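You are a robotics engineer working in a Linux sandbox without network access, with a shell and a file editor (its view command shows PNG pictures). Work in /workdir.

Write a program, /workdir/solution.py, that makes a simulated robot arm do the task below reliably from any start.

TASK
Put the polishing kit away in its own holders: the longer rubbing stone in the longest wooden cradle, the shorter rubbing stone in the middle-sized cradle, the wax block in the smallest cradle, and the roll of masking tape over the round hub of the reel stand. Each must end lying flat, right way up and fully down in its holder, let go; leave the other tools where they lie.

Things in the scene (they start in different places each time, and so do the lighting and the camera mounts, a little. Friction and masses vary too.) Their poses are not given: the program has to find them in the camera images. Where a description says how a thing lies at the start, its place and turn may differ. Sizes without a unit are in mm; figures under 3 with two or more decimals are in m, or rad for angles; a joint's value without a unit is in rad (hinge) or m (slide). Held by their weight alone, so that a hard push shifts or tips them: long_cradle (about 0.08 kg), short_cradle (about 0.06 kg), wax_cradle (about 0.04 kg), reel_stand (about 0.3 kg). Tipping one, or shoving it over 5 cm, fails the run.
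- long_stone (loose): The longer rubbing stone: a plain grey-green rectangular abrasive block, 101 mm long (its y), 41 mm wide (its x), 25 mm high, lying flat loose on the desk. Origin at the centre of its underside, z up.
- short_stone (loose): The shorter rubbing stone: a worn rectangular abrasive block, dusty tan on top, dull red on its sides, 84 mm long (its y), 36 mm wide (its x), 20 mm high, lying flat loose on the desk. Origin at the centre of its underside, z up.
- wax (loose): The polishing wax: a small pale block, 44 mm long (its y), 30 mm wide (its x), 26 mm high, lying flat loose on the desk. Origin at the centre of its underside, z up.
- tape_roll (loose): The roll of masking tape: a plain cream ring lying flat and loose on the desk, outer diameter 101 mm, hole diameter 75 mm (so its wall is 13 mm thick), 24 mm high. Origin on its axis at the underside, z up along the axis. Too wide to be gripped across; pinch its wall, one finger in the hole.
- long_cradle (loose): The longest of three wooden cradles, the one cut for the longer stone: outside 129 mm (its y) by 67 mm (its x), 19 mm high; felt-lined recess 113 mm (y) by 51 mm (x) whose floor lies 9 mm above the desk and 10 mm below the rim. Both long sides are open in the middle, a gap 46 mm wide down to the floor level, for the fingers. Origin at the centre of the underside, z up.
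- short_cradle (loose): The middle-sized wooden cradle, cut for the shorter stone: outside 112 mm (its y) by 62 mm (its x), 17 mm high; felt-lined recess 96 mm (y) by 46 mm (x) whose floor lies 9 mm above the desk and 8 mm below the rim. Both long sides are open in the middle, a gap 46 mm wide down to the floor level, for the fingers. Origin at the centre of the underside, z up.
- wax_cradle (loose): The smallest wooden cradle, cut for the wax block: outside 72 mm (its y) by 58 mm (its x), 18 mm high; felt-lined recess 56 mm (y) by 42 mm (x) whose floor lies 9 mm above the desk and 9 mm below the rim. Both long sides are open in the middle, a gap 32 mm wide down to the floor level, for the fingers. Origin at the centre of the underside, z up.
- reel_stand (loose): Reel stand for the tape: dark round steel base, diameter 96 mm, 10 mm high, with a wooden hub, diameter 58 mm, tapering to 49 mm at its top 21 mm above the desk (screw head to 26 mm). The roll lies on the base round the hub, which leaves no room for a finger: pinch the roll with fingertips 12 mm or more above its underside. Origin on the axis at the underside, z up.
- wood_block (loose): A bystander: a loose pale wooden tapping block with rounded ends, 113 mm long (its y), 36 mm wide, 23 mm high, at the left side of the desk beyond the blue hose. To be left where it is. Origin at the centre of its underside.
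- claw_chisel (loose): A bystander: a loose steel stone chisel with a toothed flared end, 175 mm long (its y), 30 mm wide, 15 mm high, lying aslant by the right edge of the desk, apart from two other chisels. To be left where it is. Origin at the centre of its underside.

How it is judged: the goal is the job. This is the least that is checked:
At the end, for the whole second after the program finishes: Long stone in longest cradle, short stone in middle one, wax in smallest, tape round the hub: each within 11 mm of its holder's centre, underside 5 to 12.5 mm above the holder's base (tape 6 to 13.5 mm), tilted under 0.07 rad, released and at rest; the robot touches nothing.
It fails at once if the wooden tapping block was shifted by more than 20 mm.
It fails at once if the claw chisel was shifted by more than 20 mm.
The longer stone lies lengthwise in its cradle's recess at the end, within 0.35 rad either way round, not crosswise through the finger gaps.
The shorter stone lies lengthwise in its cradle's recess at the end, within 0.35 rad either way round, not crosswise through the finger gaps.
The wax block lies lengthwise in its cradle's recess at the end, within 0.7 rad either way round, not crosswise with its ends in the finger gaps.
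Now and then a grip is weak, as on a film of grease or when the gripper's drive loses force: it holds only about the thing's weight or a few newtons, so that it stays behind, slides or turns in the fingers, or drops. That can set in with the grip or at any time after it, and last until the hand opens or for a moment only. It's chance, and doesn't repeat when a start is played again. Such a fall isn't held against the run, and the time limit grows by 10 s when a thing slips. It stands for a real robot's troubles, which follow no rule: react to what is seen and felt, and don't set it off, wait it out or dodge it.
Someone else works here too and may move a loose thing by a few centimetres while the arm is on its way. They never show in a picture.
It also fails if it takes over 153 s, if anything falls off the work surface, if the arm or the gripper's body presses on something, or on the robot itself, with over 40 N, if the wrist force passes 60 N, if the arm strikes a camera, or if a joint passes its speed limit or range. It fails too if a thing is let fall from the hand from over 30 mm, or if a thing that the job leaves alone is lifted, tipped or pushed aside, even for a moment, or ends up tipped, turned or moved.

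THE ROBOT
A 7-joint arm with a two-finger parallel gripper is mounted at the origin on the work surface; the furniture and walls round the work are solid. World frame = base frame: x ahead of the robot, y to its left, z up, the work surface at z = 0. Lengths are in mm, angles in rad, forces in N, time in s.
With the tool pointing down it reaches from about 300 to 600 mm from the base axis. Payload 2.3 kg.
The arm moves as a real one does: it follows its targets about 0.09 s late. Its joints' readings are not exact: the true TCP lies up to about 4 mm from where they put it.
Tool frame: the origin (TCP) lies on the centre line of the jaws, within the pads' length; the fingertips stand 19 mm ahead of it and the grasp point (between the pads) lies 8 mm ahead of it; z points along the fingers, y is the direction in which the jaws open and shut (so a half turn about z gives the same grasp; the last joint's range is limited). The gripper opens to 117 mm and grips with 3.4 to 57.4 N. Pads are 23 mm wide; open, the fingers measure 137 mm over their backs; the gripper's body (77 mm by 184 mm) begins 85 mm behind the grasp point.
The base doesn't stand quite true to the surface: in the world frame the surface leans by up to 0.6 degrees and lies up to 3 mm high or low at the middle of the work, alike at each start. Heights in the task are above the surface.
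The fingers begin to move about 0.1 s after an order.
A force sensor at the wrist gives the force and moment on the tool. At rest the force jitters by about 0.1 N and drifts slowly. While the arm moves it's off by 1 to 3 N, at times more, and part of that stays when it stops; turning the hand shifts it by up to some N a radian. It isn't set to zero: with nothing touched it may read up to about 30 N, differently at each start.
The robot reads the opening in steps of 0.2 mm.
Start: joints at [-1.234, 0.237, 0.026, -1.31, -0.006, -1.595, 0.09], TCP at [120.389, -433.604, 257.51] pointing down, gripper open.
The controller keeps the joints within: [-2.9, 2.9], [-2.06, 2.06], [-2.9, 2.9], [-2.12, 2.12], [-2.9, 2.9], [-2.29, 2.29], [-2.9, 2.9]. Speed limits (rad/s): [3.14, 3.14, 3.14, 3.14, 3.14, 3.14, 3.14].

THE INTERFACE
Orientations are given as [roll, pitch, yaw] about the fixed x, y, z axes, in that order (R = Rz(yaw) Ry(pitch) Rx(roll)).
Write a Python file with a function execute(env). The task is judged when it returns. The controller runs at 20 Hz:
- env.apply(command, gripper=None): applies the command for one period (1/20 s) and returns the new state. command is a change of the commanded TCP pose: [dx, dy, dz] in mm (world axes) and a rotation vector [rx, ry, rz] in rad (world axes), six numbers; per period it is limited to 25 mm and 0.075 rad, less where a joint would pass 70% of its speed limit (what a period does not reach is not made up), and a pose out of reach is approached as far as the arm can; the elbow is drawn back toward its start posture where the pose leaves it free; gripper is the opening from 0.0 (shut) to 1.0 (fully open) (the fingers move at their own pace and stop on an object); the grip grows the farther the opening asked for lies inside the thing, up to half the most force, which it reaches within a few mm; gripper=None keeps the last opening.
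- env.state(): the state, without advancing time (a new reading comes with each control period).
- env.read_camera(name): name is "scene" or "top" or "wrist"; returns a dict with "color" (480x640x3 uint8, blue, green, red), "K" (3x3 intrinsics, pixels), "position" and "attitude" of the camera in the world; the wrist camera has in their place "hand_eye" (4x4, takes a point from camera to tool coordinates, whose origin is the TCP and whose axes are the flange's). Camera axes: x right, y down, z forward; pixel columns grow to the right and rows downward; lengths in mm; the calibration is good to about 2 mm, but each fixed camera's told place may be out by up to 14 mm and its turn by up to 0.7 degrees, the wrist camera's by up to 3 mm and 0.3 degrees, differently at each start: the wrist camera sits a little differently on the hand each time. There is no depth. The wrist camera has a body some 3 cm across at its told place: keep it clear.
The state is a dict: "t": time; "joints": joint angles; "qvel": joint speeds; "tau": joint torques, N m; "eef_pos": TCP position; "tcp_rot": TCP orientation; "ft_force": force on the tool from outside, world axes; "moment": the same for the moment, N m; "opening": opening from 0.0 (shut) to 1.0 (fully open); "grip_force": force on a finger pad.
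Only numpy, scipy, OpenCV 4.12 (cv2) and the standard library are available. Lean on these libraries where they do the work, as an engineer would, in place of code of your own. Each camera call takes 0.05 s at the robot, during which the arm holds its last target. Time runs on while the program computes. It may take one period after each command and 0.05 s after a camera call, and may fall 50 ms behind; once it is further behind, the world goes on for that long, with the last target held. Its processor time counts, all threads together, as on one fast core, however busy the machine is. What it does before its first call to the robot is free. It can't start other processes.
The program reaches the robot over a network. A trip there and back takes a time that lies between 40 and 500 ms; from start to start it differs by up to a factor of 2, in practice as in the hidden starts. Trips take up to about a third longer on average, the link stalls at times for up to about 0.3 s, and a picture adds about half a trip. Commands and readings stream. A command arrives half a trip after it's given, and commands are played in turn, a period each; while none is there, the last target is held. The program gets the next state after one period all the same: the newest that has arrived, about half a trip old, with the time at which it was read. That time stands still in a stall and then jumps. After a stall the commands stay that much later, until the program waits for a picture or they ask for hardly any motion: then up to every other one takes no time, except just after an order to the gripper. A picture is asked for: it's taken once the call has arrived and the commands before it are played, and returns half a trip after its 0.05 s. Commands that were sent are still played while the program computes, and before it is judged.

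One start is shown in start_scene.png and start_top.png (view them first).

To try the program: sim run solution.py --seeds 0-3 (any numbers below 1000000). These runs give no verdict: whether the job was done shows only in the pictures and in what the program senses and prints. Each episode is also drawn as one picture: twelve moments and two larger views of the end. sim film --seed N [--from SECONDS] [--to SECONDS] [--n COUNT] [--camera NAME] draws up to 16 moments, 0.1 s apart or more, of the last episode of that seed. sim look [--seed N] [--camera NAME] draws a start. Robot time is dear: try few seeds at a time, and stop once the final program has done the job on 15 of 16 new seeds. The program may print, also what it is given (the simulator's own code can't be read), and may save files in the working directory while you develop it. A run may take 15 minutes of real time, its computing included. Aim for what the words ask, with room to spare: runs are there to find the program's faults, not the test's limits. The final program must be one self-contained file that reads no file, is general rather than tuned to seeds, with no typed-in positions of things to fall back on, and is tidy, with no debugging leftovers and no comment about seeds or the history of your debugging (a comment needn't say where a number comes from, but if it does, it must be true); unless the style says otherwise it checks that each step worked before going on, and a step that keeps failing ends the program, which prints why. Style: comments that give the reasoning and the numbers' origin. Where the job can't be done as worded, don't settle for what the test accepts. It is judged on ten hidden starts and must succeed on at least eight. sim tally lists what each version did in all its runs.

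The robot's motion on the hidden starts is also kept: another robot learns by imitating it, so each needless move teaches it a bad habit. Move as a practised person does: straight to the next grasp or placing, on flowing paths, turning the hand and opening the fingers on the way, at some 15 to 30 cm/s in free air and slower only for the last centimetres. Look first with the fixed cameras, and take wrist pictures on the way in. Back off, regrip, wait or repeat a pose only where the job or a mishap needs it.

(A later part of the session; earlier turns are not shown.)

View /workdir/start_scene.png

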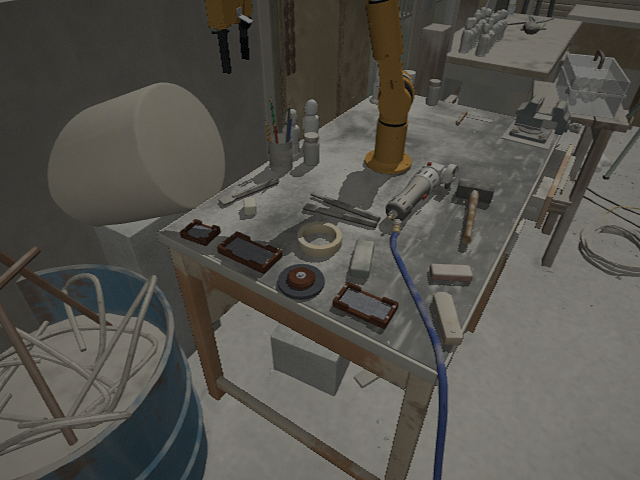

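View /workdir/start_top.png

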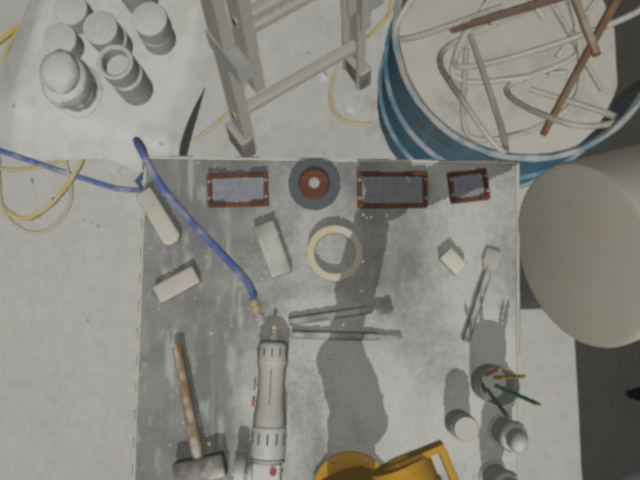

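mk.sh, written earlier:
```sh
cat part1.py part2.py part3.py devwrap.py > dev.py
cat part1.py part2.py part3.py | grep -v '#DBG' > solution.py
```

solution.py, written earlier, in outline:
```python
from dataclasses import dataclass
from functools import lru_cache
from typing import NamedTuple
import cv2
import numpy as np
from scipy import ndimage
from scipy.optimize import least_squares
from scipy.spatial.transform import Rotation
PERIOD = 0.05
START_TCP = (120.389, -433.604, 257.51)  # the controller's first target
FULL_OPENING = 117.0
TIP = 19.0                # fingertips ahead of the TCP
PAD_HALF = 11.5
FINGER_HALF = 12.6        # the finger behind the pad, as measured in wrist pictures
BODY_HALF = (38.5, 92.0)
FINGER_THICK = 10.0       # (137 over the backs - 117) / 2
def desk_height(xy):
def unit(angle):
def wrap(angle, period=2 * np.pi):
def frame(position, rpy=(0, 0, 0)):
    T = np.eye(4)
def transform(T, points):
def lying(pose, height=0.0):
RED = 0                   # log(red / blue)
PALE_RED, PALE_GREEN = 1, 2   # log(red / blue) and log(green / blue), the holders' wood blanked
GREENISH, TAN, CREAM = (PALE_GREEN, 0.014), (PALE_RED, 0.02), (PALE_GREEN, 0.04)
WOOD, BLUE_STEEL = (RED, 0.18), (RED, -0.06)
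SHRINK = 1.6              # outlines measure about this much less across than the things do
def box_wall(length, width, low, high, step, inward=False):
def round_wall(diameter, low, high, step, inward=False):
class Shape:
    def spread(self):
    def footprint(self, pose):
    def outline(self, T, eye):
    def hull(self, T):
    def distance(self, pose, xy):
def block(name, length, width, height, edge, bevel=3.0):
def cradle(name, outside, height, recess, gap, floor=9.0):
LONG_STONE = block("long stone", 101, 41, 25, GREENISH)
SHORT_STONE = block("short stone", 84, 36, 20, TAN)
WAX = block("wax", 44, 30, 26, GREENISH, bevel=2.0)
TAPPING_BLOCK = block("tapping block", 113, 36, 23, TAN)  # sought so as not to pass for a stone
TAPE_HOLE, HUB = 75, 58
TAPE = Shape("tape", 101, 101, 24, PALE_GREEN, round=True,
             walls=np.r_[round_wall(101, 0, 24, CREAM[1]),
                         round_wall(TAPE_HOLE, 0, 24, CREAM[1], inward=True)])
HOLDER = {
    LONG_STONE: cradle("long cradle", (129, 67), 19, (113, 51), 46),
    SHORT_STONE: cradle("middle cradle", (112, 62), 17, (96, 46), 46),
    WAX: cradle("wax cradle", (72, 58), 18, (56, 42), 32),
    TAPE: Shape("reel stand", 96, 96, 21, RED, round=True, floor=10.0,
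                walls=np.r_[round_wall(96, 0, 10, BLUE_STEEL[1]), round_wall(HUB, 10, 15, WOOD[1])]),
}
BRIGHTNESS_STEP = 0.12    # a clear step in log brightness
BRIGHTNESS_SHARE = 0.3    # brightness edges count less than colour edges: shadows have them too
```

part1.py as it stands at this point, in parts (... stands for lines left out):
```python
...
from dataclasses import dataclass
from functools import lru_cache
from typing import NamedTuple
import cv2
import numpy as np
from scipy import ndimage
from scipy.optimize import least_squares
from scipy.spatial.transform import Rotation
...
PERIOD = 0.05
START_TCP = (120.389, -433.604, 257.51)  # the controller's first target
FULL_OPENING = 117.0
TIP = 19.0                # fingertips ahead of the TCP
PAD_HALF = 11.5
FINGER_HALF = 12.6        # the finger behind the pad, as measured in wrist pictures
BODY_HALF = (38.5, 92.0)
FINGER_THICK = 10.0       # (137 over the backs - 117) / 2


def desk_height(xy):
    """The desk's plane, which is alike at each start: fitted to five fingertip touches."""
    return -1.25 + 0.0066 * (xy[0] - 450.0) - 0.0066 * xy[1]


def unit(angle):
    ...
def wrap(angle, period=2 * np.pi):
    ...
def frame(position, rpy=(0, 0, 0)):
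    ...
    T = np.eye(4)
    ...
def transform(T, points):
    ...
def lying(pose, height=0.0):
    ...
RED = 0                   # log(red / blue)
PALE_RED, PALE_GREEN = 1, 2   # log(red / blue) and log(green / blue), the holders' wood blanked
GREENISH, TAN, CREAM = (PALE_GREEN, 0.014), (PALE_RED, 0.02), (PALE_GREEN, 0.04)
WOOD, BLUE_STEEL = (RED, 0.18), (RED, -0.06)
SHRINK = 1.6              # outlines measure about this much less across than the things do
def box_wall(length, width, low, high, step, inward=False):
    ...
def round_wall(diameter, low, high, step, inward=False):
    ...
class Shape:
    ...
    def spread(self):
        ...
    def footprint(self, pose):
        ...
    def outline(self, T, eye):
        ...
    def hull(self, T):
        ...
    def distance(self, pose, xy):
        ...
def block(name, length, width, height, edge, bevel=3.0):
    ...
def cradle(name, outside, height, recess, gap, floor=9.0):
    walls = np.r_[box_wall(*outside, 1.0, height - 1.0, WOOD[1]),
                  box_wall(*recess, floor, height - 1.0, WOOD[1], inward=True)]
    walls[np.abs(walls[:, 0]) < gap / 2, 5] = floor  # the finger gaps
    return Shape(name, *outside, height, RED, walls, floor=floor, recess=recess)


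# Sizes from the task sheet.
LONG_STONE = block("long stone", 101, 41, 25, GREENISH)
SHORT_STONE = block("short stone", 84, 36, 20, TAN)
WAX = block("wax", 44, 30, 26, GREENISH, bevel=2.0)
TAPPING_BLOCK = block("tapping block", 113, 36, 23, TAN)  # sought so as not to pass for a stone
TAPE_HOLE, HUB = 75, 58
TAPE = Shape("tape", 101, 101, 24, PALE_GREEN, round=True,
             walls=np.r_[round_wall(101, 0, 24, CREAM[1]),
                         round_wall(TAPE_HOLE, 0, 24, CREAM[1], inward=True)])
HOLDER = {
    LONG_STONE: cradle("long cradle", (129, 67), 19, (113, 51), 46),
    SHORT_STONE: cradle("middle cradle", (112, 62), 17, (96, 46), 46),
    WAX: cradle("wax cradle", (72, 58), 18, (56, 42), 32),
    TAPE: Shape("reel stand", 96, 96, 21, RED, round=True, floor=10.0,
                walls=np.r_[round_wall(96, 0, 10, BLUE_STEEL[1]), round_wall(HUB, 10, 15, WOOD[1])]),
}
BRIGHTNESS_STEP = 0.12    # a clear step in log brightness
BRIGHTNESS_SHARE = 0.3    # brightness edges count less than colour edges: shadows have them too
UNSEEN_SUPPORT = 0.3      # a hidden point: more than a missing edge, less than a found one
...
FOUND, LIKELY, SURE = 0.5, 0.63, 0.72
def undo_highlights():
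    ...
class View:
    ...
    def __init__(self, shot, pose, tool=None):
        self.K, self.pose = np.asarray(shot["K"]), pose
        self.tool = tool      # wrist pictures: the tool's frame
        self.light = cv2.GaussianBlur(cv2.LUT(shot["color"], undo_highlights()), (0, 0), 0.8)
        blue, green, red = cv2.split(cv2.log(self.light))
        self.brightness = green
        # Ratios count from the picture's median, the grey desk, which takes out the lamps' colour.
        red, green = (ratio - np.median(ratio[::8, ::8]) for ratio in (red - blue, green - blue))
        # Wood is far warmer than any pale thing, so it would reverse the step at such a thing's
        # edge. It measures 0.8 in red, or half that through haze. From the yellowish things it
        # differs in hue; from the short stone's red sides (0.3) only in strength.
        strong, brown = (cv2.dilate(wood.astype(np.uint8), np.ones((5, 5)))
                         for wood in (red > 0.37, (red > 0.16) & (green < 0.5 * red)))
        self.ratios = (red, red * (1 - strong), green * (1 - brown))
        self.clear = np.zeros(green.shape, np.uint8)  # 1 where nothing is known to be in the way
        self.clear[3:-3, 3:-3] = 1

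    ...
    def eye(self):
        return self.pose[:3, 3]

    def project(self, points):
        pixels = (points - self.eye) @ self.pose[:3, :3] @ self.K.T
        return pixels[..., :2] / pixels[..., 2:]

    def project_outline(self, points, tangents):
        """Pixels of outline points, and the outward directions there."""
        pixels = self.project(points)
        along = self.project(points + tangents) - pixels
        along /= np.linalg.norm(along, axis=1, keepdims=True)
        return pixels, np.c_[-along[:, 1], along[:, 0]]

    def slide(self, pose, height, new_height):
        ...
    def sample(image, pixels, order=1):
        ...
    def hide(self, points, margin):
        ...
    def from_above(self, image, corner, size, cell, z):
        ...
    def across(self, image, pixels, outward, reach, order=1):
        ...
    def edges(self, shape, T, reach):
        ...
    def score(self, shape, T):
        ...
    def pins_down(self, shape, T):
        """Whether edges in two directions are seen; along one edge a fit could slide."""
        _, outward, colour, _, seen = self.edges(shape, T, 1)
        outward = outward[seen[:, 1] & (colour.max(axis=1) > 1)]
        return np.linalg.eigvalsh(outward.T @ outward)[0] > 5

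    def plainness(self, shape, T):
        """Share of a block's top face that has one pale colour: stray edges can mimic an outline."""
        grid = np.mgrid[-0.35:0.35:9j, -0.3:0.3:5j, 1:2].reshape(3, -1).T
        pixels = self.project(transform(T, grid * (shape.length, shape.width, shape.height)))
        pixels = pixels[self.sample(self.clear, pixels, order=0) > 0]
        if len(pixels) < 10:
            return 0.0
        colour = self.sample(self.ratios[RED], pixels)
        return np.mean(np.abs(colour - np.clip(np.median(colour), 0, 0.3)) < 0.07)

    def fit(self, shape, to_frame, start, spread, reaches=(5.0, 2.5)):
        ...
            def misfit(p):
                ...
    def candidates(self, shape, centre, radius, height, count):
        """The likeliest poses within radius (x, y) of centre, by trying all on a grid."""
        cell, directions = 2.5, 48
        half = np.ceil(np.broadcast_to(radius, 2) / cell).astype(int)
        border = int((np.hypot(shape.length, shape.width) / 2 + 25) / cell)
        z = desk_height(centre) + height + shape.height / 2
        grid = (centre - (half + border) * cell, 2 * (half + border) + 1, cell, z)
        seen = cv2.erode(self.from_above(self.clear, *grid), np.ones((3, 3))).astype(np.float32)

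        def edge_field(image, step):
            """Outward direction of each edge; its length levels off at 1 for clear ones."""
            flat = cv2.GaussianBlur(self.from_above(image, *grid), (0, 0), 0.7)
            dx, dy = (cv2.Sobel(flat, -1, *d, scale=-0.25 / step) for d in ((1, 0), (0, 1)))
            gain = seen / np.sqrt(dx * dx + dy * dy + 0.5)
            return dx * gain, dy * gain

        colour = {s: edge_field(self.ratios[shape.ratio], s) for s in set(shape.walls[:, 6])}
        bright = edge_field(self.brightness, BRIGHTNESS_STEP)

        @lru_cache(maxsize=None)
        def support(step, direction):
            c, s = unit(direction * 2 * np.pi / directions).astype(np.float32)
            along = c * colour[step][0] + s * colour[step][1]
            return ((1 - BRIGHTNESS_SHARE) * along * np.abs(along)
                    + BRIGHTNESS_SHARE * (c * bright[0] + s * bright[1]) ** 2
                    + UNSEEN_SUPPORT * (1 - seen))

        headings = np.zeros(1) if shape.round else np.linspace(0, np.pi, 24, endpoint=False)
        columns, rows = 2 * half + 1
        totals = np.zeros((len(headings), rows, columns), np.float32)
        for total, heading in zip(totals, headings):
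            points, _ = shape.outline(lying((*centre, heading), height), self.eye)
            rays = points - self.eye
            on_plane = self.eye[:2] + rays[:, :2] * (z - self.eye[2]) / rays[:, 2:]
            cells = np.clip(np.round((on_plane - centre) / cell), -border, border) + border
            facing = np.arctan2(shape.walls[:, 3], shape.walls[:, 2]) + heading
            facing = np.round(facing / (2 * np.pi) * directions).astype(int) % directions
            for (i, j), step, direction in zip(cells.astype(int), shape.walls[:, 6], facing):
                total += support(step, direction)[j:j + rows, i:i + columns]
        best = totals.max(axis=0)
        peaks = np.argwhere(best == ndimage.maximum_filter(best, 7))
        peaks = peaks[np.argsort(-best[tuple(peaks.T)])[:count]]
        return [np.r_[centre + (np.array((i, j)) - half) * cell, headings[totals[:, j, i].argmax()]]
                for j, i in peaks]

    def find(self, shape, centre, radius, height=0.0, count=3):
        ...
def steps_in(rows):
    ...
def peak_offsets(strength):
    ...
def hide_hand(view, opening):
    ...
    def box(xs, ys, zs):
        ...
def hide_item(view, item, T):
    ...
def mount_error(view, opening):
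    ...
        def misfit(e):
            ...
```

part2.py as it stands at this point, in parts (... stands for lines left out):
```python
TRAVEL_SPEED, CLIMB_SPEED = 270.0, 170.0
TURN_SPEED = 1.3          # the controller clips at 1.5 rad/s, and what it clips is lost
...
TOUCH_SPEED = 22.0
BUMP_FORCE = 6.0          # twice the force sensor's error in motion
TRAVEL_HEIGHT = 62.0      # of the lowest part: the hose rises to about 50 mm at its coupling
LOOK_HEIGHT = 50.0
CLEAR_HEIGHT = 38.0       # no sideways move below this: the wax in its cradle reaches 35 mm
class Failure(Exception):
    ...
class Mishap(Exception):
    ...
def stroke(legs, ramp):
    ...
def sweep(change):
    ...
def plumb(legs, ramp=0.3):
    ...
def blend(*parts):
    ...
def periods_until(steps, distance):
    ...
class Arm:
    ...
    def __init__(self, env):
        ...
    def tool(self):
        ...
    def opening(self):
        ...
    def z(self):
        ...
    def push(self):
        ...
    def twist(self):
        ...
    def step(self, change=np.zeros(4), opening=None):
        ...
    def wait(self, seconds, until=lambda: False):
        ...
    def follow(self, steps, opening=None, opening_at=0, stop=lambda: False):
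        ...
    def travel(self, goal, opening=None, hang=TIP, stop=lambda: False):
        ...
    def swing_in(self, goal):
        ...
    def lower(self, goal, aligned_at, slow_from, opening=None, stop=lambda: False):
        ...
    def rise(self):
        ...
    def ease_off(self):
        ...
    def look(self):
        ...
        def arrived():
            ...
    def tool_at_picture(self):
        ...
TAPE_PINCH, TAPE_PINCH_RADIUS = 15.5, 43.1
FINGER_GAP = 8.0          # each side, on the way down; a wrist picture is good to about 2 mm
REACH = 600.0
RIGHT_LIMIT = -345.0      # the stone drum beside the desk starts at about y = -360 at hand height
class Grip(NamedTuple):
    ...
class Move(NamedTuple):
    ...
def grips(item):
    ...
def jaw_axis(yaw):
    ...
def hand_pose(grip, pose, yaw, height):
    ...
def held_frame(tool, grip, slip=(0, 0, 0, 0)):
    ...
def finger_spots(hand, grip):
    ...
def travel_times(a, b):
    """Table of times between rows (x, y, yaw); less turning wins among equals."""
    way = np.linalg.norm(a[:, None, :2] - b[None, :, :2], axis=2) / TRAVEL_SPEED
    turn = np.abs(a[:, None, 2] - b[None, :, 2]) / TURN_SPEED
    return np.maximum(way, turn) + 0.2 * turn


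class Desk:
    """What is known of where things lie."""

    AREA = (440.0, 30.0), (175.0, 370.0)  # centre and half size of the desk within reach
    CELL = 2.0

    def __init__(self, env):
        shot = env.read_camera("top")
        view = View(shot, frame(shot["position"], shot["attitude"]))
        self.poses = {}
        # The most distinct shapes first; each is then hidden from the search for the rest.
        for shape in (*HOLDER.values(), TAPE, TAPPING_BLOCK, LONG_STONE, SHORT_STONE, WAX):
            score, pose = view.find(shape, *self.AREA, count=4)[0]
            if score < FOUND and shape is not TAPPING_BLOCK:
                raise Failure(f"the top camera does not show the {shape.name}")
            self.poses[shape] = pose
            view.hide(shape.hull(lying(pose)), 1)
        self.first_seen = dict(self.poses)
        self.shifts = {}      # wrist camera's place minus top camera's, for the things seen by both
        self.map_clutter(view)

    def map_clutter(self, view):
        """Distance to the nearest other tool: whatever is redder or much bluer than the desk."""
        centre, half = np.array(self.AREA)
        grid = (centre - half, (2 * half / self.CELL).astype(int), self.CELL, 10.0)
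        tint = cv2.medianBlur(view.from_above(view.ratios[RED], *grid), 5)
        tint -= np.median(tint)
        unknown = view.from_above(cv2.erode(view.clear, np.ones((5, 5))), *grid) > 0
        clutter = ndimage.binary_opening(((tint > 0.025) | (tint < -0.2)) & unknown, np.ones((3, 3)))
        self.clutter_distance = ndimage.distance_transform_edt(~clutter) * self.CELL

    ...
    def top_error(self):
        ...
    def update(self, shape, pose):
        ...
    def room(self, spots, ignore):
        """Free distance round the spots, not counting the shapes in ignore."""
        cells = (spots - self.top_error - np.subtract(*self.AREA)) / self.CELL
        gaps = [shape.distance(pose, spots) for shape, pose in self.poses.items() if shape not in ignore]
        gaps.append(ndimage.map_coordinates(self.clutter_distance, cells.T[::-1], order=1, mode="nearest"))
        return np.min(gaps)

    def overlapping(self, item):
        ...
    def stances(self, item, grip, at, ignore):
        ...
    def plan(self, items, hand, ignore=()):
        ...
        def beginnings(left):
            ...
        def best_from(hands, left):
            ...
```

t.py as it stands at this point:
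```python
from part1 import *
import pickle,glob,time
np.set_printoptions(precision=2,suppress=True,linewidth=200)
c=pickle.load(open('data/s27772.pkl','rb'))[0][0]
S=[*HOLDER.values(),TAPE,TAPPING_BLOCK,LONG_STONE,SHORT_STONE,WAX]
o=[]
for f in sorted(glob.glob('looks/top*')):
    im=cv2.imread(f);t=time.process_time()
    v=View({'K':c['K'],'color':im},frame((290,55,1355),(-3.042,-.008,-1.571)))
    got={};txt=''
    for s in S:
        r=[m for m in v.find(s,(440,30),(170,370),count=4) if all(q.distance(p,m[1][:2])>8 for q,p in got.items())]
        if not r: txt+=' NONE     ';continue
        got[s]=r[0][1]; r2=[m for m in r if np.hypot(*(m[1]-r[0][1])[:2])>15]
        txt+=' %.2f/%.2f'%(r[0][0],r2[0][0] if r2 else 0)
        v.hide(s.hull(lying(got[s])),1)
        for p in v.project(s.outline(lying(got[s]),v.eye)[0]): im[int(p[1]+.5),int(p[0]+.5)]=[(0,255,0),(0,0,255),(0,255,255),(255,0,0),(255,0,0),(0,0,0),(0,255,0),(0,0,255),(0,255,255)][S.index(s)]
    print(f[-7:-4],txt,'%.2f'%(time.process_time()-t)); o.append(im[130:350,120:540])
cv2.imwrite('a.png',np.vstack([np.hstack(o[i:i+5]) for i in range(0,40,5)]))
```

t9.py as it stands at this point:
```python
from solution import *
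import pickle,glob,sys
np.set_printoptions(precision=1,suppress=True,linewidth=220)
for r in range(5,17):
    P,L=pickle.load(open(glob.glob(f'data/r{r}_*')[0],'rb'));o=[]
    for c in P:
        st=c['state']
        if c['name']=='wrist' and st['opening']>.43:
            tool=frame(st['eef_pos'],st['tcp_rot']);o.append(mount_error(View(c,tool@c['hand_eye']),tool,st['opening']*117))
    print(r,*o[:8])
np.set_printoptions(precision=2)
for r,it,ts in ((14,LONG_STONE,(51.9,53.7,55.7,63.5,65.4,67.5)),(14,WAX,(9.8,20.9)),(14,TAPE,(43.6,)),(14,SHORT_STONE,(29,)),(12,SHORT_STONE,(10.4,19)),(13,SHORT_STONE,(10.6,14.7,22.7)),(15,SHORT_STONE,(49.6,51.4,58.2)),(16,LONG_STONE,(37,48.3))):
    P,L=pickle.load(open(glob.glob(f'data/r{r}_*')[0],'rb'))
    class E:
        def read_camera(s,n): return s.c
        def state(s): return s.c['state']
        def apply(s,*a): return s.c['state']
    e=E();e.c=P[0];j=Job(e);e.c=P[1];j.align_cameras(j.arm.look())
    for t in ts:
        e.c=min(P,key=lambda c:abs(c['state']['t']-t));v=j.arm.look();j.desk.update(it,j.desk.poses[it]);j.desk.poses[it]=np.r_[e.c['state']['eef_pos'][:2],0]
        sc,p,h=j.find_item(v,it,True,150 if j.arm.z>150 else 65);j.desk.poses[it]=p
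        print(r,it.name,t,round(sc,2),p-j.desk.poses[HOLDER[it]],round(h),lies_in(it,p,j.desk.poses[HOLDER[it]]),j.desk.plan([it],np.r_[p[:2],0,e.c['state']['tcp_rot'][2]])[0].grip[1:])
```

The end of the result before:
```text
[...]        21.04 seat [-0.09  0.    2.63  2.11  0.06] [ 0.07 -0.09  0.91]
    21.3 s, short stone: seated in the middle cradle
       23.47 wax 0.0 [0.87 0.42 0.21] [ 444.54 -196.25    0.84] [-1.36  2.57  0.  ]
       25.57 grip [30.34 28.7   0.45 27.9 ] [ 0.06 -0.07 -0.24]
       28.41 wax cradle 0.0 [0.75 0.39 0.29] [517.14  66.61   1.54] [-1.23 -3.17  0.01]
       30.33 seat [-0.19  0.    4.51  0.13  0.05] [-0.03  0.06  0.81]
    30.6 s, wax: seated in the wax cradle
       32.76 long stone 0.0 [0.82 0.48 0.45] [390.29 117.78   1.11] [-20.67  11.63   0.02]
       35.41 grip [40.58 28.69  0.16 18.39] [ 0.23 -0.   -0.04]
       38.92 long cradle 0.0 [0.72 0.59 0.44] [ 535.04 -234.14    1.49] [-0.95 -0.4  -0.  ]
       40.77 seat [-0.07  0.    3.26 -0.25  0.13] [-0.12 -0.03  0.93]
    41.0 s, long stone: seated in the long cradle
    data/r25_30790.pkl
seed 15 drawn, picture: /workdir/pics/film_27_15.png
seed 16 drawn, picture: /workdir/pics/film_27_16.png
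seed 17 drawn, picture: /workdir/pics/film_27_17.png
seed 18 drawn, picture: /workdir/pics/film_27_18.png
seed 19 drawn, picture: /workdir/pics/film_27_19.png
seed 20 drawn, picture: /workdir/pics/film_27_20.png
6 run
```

```bash
cd /workdir; cat > t14.py <<'E'
from solution import *
import pickle,glob
np.set_printoptions(precision=2,suppress=True,linewidth=220)
P,L=pickle.load(open(glob.glob('data/r20_*')[0],'rb'));c=P[0]
v=View(c,frame(c['position'],c['attitude']))
for s in (*HOLDER.values(), TAPE, TAPPING_BLOCK, LONG_STONE, SHORT_STONE, WAX):
    r=v.find(s,*Desk.AREA,count=8);print(s.name,[(round(a,2),b) for a,b in r[:8 if s is WAX else 2]]);v.hide(s.hull(lying(r[0][1])),1)
g=lambda a:cv2.cvtColor(np.clip(128+a*1500,0,255).astype('u1'),8)
z=lambda i:cv2.resize(i[110:350,240:560],None,fx=2,fy=2,interpolation=cv2.INTER_CUBIC)
P2,L2=pickle.load(open(glob.glob('data/r22_*')[0],'rb'))
pk=lambda t:min(P2,key=lambda c:abs(c['state']['t']-t))
cv2.imwrite('a.png',np.vstack([np.hstack([z(c['color']),z(g(v.ratios[2])),z(g(v.ratios[1]))]),np.hstack([pk(18.3)['color'],g(View(pk(18.3),np.eye(4)).ratios[0]/4),pk(31.3)['color']])]))
for _,_,s in L2:
    if 28<s['t']<33 and (abs(s['grip_force']-28.69)>.1): print(s['t'],s['grip_force'],s['eef_pos'],s['ft_force'],s['moment'])
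E
python3 t14.py | sed 's/np.float64//g;s/array//g'; for s in $(seq 140 239); do p=$(sim look --seed $s --camera top | sed 's/picture: //'); mv $p looks/top_$s.png; done
```

View /workdir/a.png

```text
long cradle [((0.95), ([547.21,  60.31,   1.66])), ((0.83), ([549.56, 185.22,   1.68]))]
middle cradle [((0.94), ([548.85, 195.48,   1.67])), ((0.65), ([550.74, 176.9 ,   1.68]))]
wax cradle [((0.94), ([ 533.07, -229.93,    1.59])), ((0.4), ([535.27,  87.53,   1.68]))]
reel stand [((0.93), ([548.84, -80.84,   0.  ])), ((0.34), ([551.74, 101.46,   0.  ]))]
tape [((0.79), ([432.35,  91.71,  -0.  ])), ((0.31), ([568.83, 198.19,  -0.  ]))]
tapping block [((0.94), ([500.27, 346.09,   0.51])), ((0.7), ([328.2 , 298.88,   1.05]))]
long stone [((0.79), ([432.22,  -2.79,   0.  ])), ((0.64), ([ 568.51, -268.87,    1.49]))]
short stone [((0.94), ([335.07, 311.26,   1.05])), ((0.63), ([ 571.33, -279.26,    1.5 ]))]
wax [((0.82), ([ 422.01, -122.79,    0.72])), ((0.59), ([ 563.94, -303.5 ,    3.07])), ((0.57), ([485.54, 311.27,   0.73])), ((0.54), ([500.23, 323.65,   0.66])), ((0.52), ([ 580.05, -123.48,    1.59])), ((0.18), ([322.87, 166.55,   0.42])), ((0.0), ([537.43, 352.61,   0.58])), ((0.0), ([526.08, 344.17,   0.67]))]
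28.7667 22.32919692993164 [351.94 290.61  55.79] [3.51 5.47 1.23] [ 0.2  -0.22  0.19]
```

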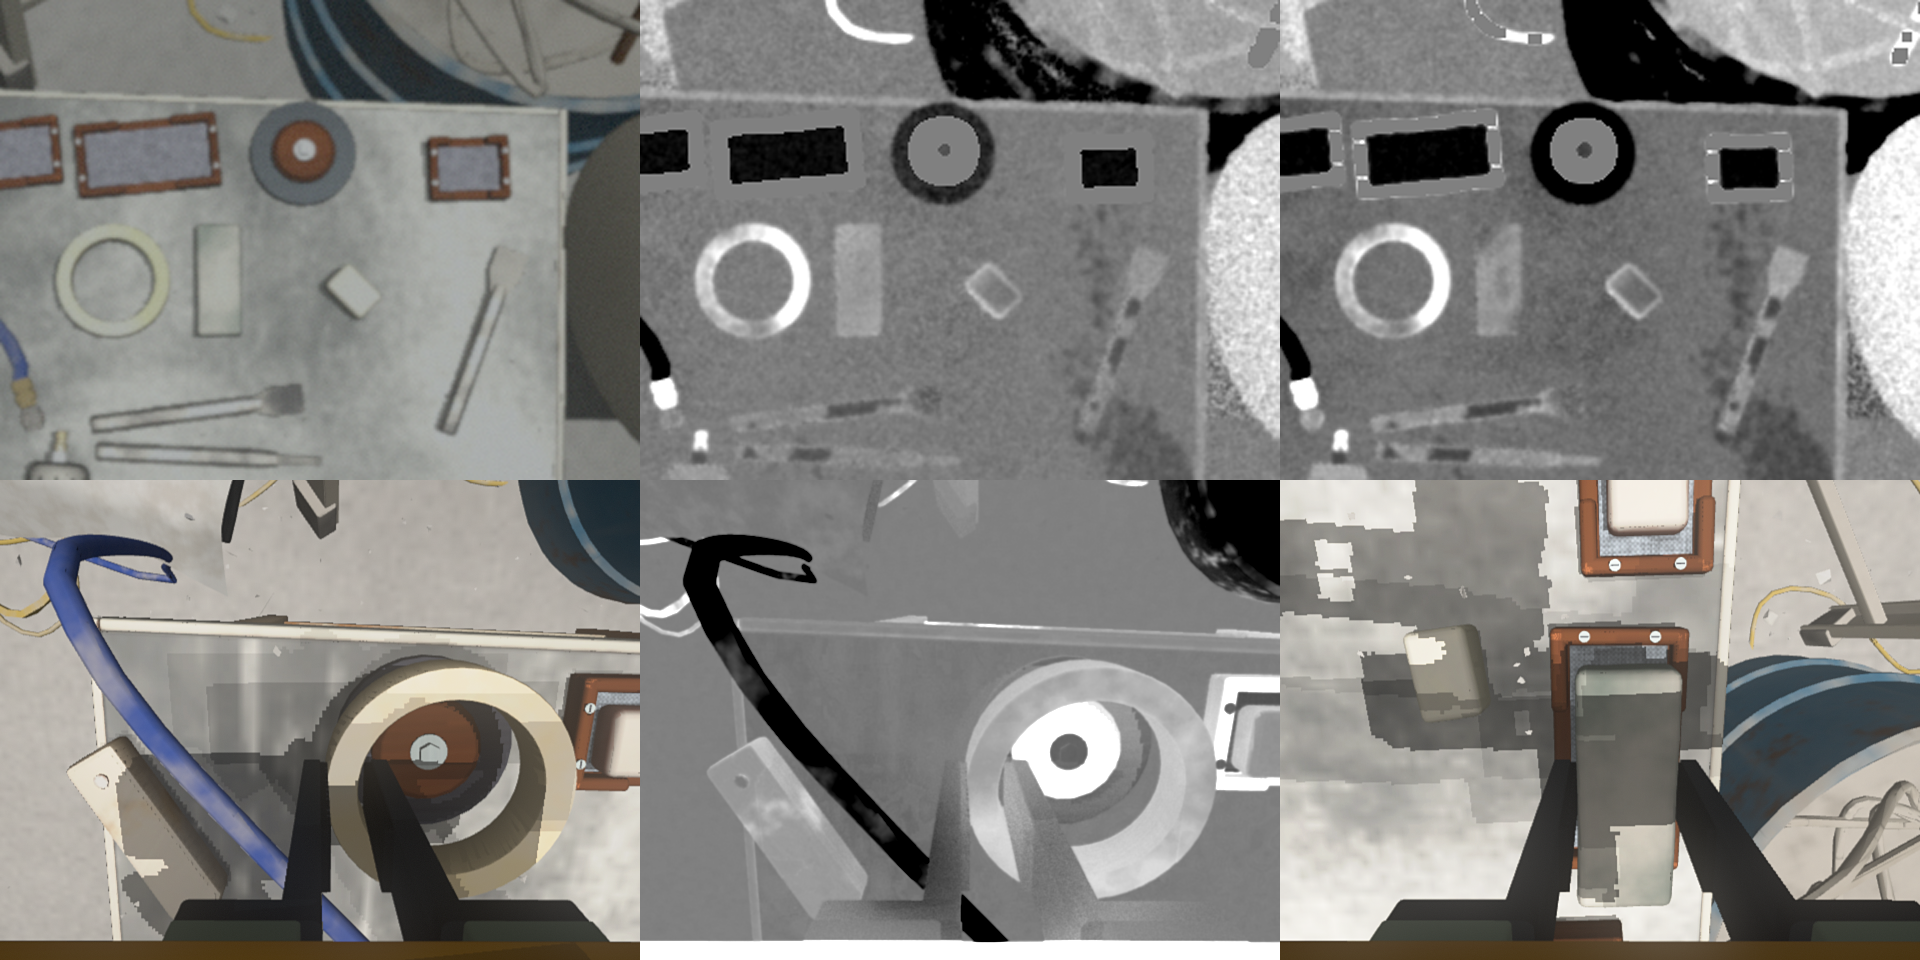

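```bash
cd /workdir; ls looks | wc -l; python3 - <<'E'
def rep(a,b):
    global s
    assert a in s,a
    s=s.replace(a,b)
s=open('part1.py').read()
rep('''                walls=np.r_[round_wall(96, 0, 10, BLUE_STEEL[1]), round_wall(HUB, 10, 15, WOOD[1])]),''',
'''                walls=np.r_[round_wall(96, 0, 10, BLUE_STEEL[1]), round_wall(HUB, 10, 15, WOOD[1]),
                            round_wall(WASHER, 22, 22, WOOD[1], inward=True)]),''')
rep("TAPE_HOLE, HUB = 75, 58\n","TAPE_HOLE, HUB = 75, 58\nWASHER = 20               # under the stand's screw, as measured in wrist pictures\n")
rep('''        _, outward, colour, _, seen = self.edges(shape, T, 1)
        outward = outward[seen[:, 1] & (colour.max(axis=1) > 1)]''','''        _, outward, colour, _, seen = self.edges(shape, T, 1)
        outward = outward[seen[:, 1] & (colour.max(axis=1) > 0.6)]''')
rep('''        best = totals.max(axis=0)
''','''        best = totals.max(axis=0)
        if shape.plain:  # don't spend candidates on what is plainly not pale
            tint = self.from_above(self.ratios[RED], *grid)
            best *= (((tint > -0.08) & (tint < 0.3)) | (seen == 0))[border:-border, border:-border]
''')
open('part1.py','w').write(s)
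s=open('part2.py').read()
rep("*self.AREA, count=4)[0]\n            if score < FOUND","*self.AREA, count=10 if shape.plain else 3)[0]\n            if score < LIKELY")
open('part2.py','w').write(s)
E
sh mk.sh; cat > t15.py <<'E'
from solution import *
import pickle,glob,time
from multiprocessing import Pool
np.set_printoptions(precision=2,suppress=True,linewidth=220)
S=(*HOLDER.values(), TAPE, TAPPING_BLOCK, LONG_STONE, SHORT_STONE, WAX)
K=pickle.load(open('data/s27772.pkl','rb'))[0][0]['K']
def one(f):
    if f.endswith('png'): c={'K':K,'color':cv2.imread(f),'position':(290,55,1355),'attitude':(-3.042,-.008,-1.571)}
    else: c=pickle.load(open(f,'rb'))[0][0]
    v=View(c,frame(c['position'],c['attitude']));o=[]
    for s in S:
        cand=v.candidates(s,np.array(Desk.AREA[0]),Desk.AREA[1],0,16);r=v.find(s,*Desk.AREA,count=16 if s.plain else 3)
        rank=[np.hypot(*(q-r[0][1])[:2])<10 for q in cand].index(True)
        o.append((r[0][0],r[0][0]-max([a for a,b in r if np.hypot(*(b-r[0][1])[:2])>15]+[0]),rank,*r[0][1][:2]));v.hide(s.hull(lying(r[0][1])),1)
    return o
F=sorted(glob.glob('looks/*'))+sorted(glob.glob('data/r*'))
A=np.array(Pool(4).map(one,F))
for i,s in enumerate(S): print(s.name,'score',np.sort(A[:,i,0])[:4],'margin',np.sort(A[:,i,1])[:4],[F[k][-13:] for k in np.argsort(A[:,i,1])[:2]],'rank',np.sort(A[:,i,2])[-4:],A[:,i,3:].min(0).round(),A[:,i,3:].max(0).round())
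E
python3 t15.py
```

```text
140
long cradle score [0.87 0.88 0.91 0.92] margin [0.07 0.09 0.1  0.1 ] ['s/top_197.png', 's/top_101.png'] rank [0. 0. 0. 0.] [ 444. -250.] [582. 213.]
middle cradle score [0.91 0.91 0.91 0.91] margin [0.17 0.18 0.18 0.19] ['s/top_199.png', 's/top_152.png'] rank [0. 0. 0. 0.] [ 441. -251.] [580. 216.]
wax cradle score [0.8 0.9 0.9 0.9] margin [0.34 0.37 0.37 0.37] ['s/top_233.png', 's/top_101.png'] rank [0. 0. 0. 0.] [ 453. -280.] [580. 221.]
reel stand score [0.83 0.89 0.9  0.91] margin [0.39 0.39 0.4  0.4 ] ['s/top_200.png', 's/top_101.png'] rank [0. 0. 0. 0.] [ 493. -256.] [575. 217.]
tape score [0.69 0.79 0.81 0.82] margin [0.38 0.45 0.47 0.48] ['s/top_185.png', 's/top_169.png'] rank [0. 0. 0. 0.] [ 336. -199.] [466. 328.]
tapping block score [0.87 0.89 0.89 0.91] margin [0.12 0.16 0.17 0.17] ['s/top_197.png', 's/top_196.png'] rank [0. 0. 0. 0.] [472. 316.] [528. 364.]
long stone score [0.72 0.76 0.78 0.78] margin [0.04 0.05 0.05 0.08] ['s/top_197.png', 's/top_151.png'] rank [1. 1. 1. 1.] [ 318. -197.] [462. 357.]
short stone score [0.67 0.84 0.84 0.85] margin [0.   0.12 0.14 0.15] ['s/top_169.png', 's/top_159.png'] rank [0. 0. 2. 9.] [ 299. -253.] [463. 342.]
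wax score [0.61 0.68 0.81 0.82] margin [0.03 0.04 0.04 0.05] ['s/top_150.png', 's/top_185.png'] rank [2. 2. 6. 9.] [ 300. -311.] [573. 362.]
```

```bash
cd /workdir; cat >> t15.py <<'E'
bad=np.argsort(A[:,6:,1].min(1))[:8];ims=[]
for k in bad:
    print(F[k],A[k,6:].round(2).tolist())
    if not F[k].endswith('png'): continue
    c={'K':K,'color':cv2.imread(F[k])};v=View(c,frame((290,55,1355),(-3.042,-.008,-1.571)));im=c['color'].copy()
    for i,col in ((6,(0,255,0)),(7,(0,0,255)),(8,(255,0,0))): cv2.circle(im,tuple(v.project(np.r_[A[k,i,3:],20]).astype(int).tolist()),2,col,-1)
    g=cv2.cvtColor(np.clip(128+v.ratios[2]*1500,0,255).astype('u1'),8)
    ims.append(cv2.resize(np.hstack([im[125:345,120:540],g[125:345,120:540]]),None,fx=1.15,fy=1.15))
ims+=[0*ims[0]]*(len(ims)%2)
cv2.imwrite('a.png',np.vstack([np.hstack(ims[i:i+2]) for i in range(0,len(ims),2)]))
E
python3 t15.py | tail -8
```

View /workdir/a.png

```text
looks/top_169.png [[0.85, 0.16, 0.0, 346.32, 312.04], [0.67, 0.0, 9.0, 306.26, 63.02], [0.81, 0.14, 9.0, 439.46, -172.14]]
looks/top_150.png [[0.87, 0.22, 0.0, 393.63, -180.26], [0.97, 0.32, 0.0, 321.03, 260.69], [0.61, 0.03, 1.0, 568.31, -311.24]]
looks/top_185.png [[0.9, 0.2, 0.0, 325.75, 273.95], [0.84, 0.15, 2.0, 433.5, -38.09], [0.68, 0.04, 0.0, 573.1, -306.95]]
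looks/top_197.png [[0.85, 0.04, 0.0, 407.15, 103.39], [0.96, 0.24, 0.0, 322.07, 308.43], [0.91, 0.14, 0.0, 396.03, -194.64]]
looks/top_220.png [[0.84, 0.13, 0.0, 369.75, 271.89], [0.86, 0.16, 0.0, 409.33, -172.58], [0.88, 0.04, 0.0, 428.96, 52.03]]
data/r25_30790.pkl [[0.88, 0.16, 0.0, 411.61, 91.6], [0.98, 0.27, 0.0, 370.48, 267.73], [0.83, 0.05, 0.0, 445.93, -213.16]]
looks/top_151.png [[0.79, 0.05, 0.0, 462.28, 94.7], [0.96, 0.36, 0.0, 350.12, 305.44], [0.9, 0.34, 0.0, 455.71, -230.11]]
looks/top_140.png [[0.81, 0.05, 0.0, 407.86, -148.67], [0.98, 0.28, 0.0, 350.88, 323.4], [0.91, 0.28, 0.0, 420.23, 102.76]]
```

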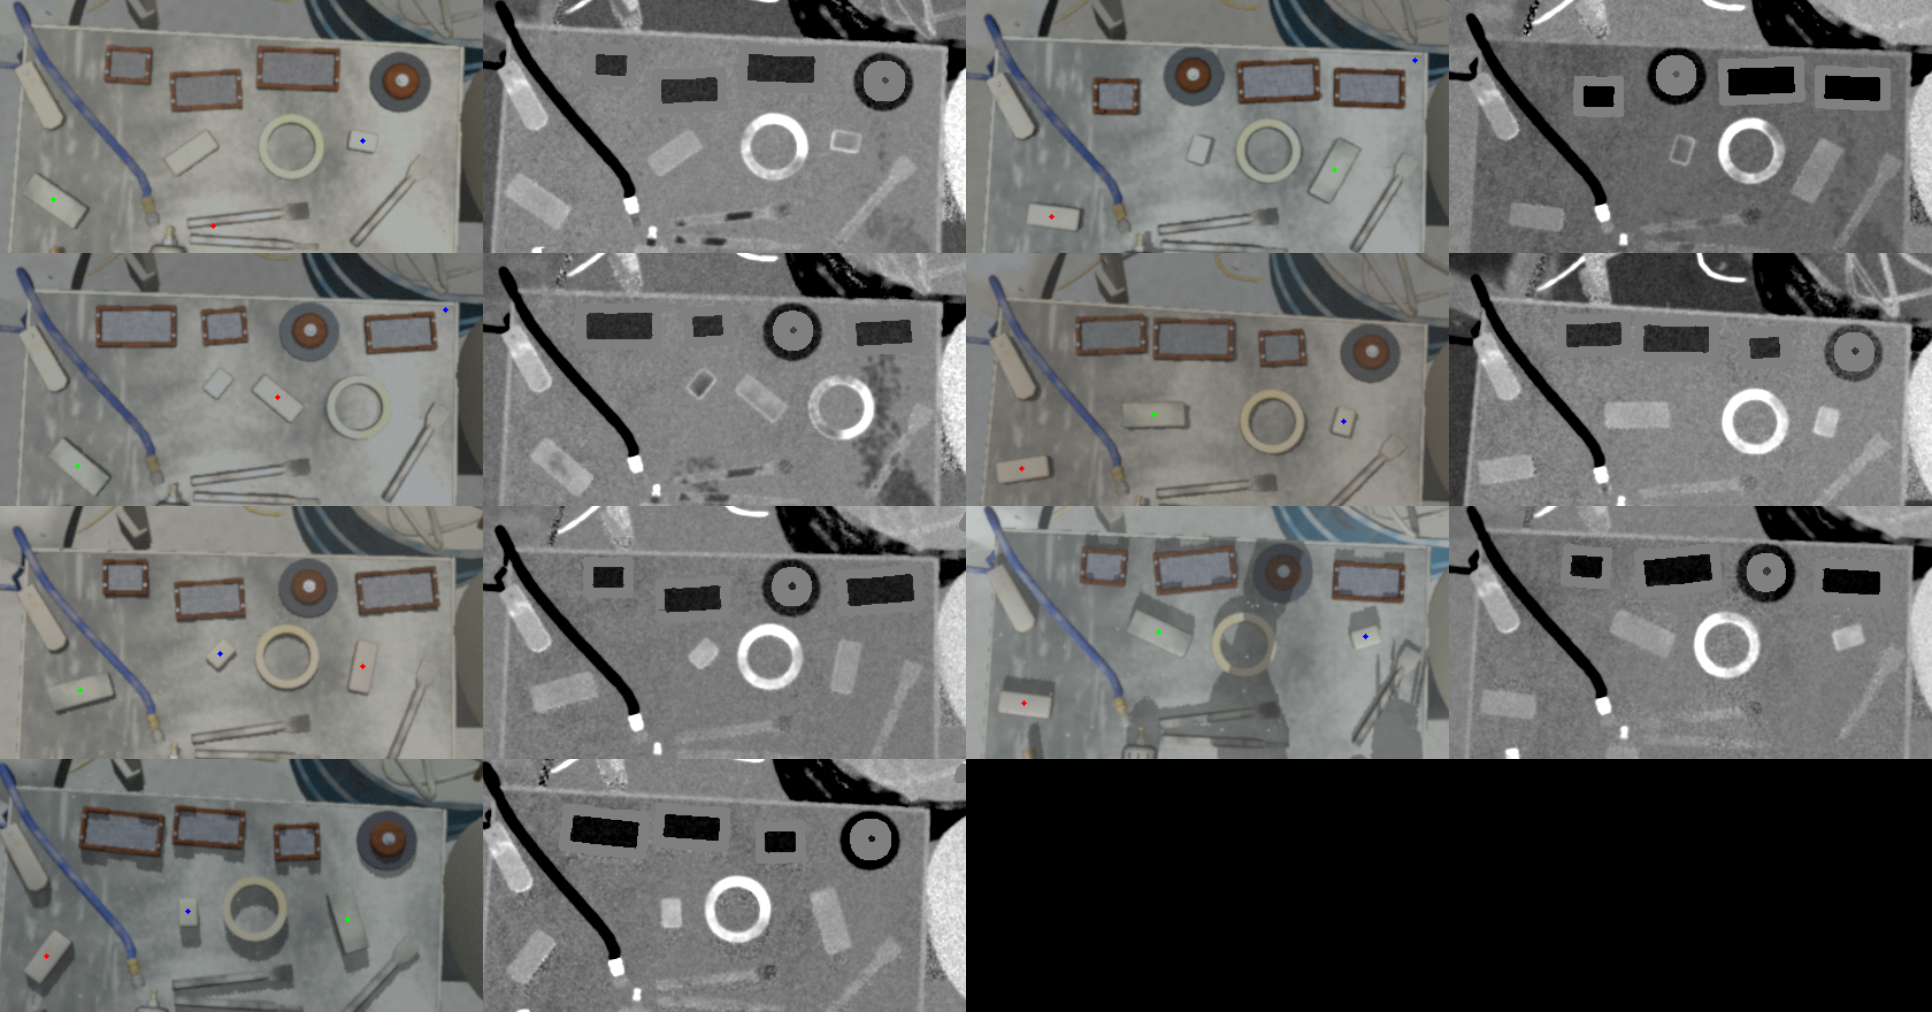

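```bash
cd /workdir; python3 - <<'E'
def rep(a,b):
    global s
    assert a in s,a
    s=s.replace(a,b)
s=open('part1.py').read()
rep('''        # Ratios count from the picture's median, the grey desk, which takes out the lamps' colour.
        red, green = (ratio - np.median(ratio[::8, ::8]) for ratio in (red - blue, green - blue))
''','''        # Ratios count from those of the grey desk, which takes out the lamps' colour.
        desk = self.desk_pixels()
        red, green = (r - np.median(self.sample(r, desk)) for r in (red - blue, green - blue))
''')
rep('''        self.ratios = (red, red * (1 - strong), green * (1 - brown))
''','''        # What is cooler than the desk (felt, hose, overexposed spots) says nothing about pale things.
        self.ratios = (red, np.maximum(red, 0) * (1 - strong), np.maximum(green, 0) * (1 - brown))
''')
rep('''    def project_outline(''','''    def desk_pixels(self):
        """A grid of pixels over the part of the work area that is in the picture."""
        xy = WORK_CENTRE + WORK_HALF * np.mgrid[-0.9:0.9:40j, -0.9:0.9:80j].reshape(2, -1).T
        pixels = self.project(np.c_[xy, np.zeros(len(xy))])
        return pixels[np.all((pixels > 0) & (pixels < self.brightness.shape[::-1]), axis=1)]

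    def project_outline(''')
rep('''def desk_height(xy):''','''# The part of the desk that the arm can reach: its centre and half its size.
WORK_CENTRE, WORK_HALF = np.array((440.0, 30.0)), np.array((170.0, 360.0))


def desk_height(xy):''')
rep("backs - 117) / 2\n\n\n#","backs - 117) / 2\n\n#")
rep('''        colour = self.sample(self.ratios[RED], pixels)
        return np.mean(np.abs(colour - np.clip(np.median(colour), 0, 0.3)) < 0.07)''','''        colour = np.maximum(self.sample(self.ratios[RED], pixels), 0)
        return np.mean(np.abs(colour - min(np.median(colour), 0.3)) < 0.07)''')
a=s.index("        if shape.plain:  # don't");b=s.index("        peaks = np.argwhere")
s=s[:a]+s[b:]
rep("(0, 0), 0.7)\n            dx","(0, 0), 0.5)\n            dx")
open('part1.py','w').write(s)
s=open('part2.py').read()
a=s.index("    AREA = ");b=s.index("    CELL = ")
s=s[:a]+s[b:]
rep("    CELL = 2.0\n","    CELL = 2.0            # of the clutter map\n")
rep("*self.AREA, count","WORK_CENTRE, WORK_HALF, count")
rep('''        centre, half = np.array(self.AREA)
        grid = (centre - half, (2 * half /''','''        grid = (WORK_CENTRE - WORK_HALF, (2 * WORK_HALF /''')
rep("np.subtract(*self.AREA)","(WORK_CENTRE - WORK_HALF)")
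open('part2.py','w').write(s)
s=open('t15.py').read().replace("S=(*HOLDER","Desk.AREA=(WORK_CENTRE,WORK_HALF)\nS=(*HOLDER");open('t15.py','w').write(s)
s=open('t9.py').read().replace("mount_error(View(c,tool@c['hand_eye']),tool,","mount_error(View(c,tool@c['hand_eye'],tool),");open('t9.py','w').write(s)
E
sh mk.sh; python3 t15.py; python3 t9.py | tail -20
```

```text
long cradle score [0.87 0.88 0.91 0.92] margin [0.07 0.09 0.1  0.1 ] ['s/top_197.png', 's/top_101.png'] rank [0. 0. 0. 0.] [ 444. -250.] [582. 213.]
middle cradle score [0.91 0.91 0.91 0.91] margin [0.17 0.18 0.18 0.19] ['s/top_199.png', 's/top_152.png'] rank [0. 0. 0. 0.] [ 441. -251.] [580. 216.]
wax cradle score [0.8 0.9 0.9 0.9] margin [0.34 0.37 0.37 0.37] ['s/top_233.png', 's/top_101.png'] rank [0. 0. 0. 0.] [ 453. -280.] [580. 221.]
reel stand score [0.83 0.89 0.9  0.91] margin [0.39 0.39 0.4  0.4 ] ['s/top_200.png', 's/top_101.png'] rank [0. 0. 0. 0.] [ 493. -256.] [575. 217.]
tape score [0.69 0.79 0.81 0.82] margin [0.4  0.48 0.51 0.53] ['s/top_185.png', 'r20_28579.pkl'] rank [0. 0. 0. 0.] [ 336. -199.] [466. 328.]
tapping block score [0.87 0.89 0.89 0.91] margin [0.18 0.19 0.2  0.21] ['s/top_143.png', 'r12_29647.pkl'] rank [0. 0. 0. 0.] [471. 316.] [527. 364.]
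long stone score [0.71 0.76 0.78 0.78] margin [0.06 0.08 0.1  0.1 ] ['s/top_151.png', 's/top_140.png'] rank [0. 0. 0. 0.] [ 318. -197.] [462. 357.]
short stone score [0.77 0.84 0.84 0.85] margin [0.17 0.18 0.18 0.18] ['s/top_231.png', 's/top_144.png'] rank [0. 0. 0. 0.] [ 299. -253.] [463. 342.]
wax score [0.58 0.75 0.8  0.82] margin [0.01 0.18 0.21 0.22] ['s/top_185.png', 's/top_150.png'] rank [ 0.  1.  3. 11.] [ 300. -288.] [511. 362.]
looks/top_185.png [[0.89, 0.31, 0.0, 325.58, 273.97], [0.84, 0.3, 0.0, 433.57, -38.01], [0.58, 0.01, 11.0, 400.4, -287.86]]
looks/top_151.png [[0.78, 0.06, 0.0, 462.15, 94.51], [0.96, 0.36, 0.0, 350.06, 305.57], [0.9, 0.3, 0.0, 455.7, -230.1]]
looks/top_140.png [[0.8, 0.08, 0.0, 407.85, -148.71], [0.97, 0.29, 0.0, 350.97, 323.29], [0.91, 0.27, 0.0, 420.21, 102.75]]
looks/top_197.png [[0.84, 0.1, 0.0, 407.19, 103.29], [0.96, 0.27, 0.0, 322.04, 308.37], [0.91, 0.25, 0.0, 396.03, -194.64]]
data/r17_27806.pkl [[0.81, 0.1, 0.0, 429.12, 102.57], [0.9, 0.18, 0.0, 436.21, -170.03], [0.97, 0.29, 0.0, 334.05, 326.22]]
looks/top_149.png [[0.82, 0.12, 0.0, 405.58, -162.81], [0.9, 0.24, 0.0, 410.61, -14.77], [0.93, 0.33, 0.0, 439.39, 99.11]]
looks/top_222.png [[0.8, 0.12, 0.0, 428.71, -18.28], [0.89, 0.2, 0.0, 394.01, -138.01], [0.97, 0.32, 0.0, 310.4, 351.15]]
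looks/top_173.png [[0.71, 0.12, 0.0, 399.24, 80.72], [0.95, 0.44, 0.0, 349.61, 280.2], [0.89, 0.25, 0.0, 417.98, -6.17]]
14 long stone 51.9 0.91 [-0.18  5.84 -0.  ] 9 False (5.0, 0.0, 0.0, 0.0, 0.0)
14 long stone 53.7 0.93 [ 0.14  4.8  -0.01] 9 True (5.0, 0.0, 0.0, 0.0, 0.0)
14 long stone 55.7 0.92 [ 0.31  5.43 -0.01] 9 False (5.0, 0.0, 0.0, 0.0, 0.0)
14 long stone 63.5 0.83 [ 0.86 -6.75 -0.  ] 9 False (5.0, 0.0, 0.0, 0.0, 0.0)
14 long stone 65.4 0.92 [ 1.06 -7.4  -0.  ] 9 False (5.0, 0.0, 0.0, 0.0, 0.0)
14 long stone 67.5 0.87 [ 1.28 -6.92 -0.  ] 9 False (5.0, 0.0, 0.0, 0.0, 0.0)
14 wax 9.8 0.96 [-152.59  -85.33    1.25] 0 False (12.0, 0.0, 0.0, 0.0, 0.0)
14 wax 20.9 0.97 [0.19 0.94 0.02] 9 True (12.0, 0.0, 0.0, 0.0, 0.0)
14 tape 43.6 0.92 [-5.51 -2.74 -0.  ] 10 True (13.5, 0.0, 0.0, -43.1, 0.0)
14 short stone 29 0.93 [-66.23   1.26  -0.21] 0 False (5.0, 0.0, 0.0, 0.0, 0.0)
12 short stone 10.4 0.91 [-59.07  -2.29  -0.78] 14 False (12.0, 0.0, 21.0, 0.0, 3.0)
12 short stone 19 0.98 [-0.21  2.72  0.  ] 9 True (5.0, 0.0, 0.0, 0.0, 0.0)
13 short stone 10.6 0.96 [-54.58 -52.44   0.32] 0 False (5.0, 0.0, 0.0, 0.0, 0.0)
13 short stone 14.7 0.95 [-58.23 -52.31   0.31] 5 False (5.0, 0.0, 0.0, 0.0, 0.0)
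13 short stone 22.7 0.98 [-0.16  1.21 -0.01] 9 True (5.0, 0.0, 0.0, 0.0, 0.0)
15 short stone 49.6 0.32 [-59.49  54.47  -0.05] 21 False (12.0, 1.5707963267948966, 0.0, 0.0, 4.0)
15 short stone 51.4 0.56 [ 88.74 150.4   -1.48] 10 False (12.0, 0.0, 21.0, 0.0, 3.0)
15 short stone 58.2 0.55 [ 88.92 150.34  -1.49] 10 False (12.0, 0.0, 21.0, 0.0, 3.0)
16 long stone 37 0.96 [-12.   -13.5    0.04] 16 False (5.0, 0.0, 0.0, 0.0, 0.0)
16 long stone 48.3 0.96 [-0.25  0.16  0.01] 9 True (5.0, 0.0, 0.0, 0.0, 0.0)
```

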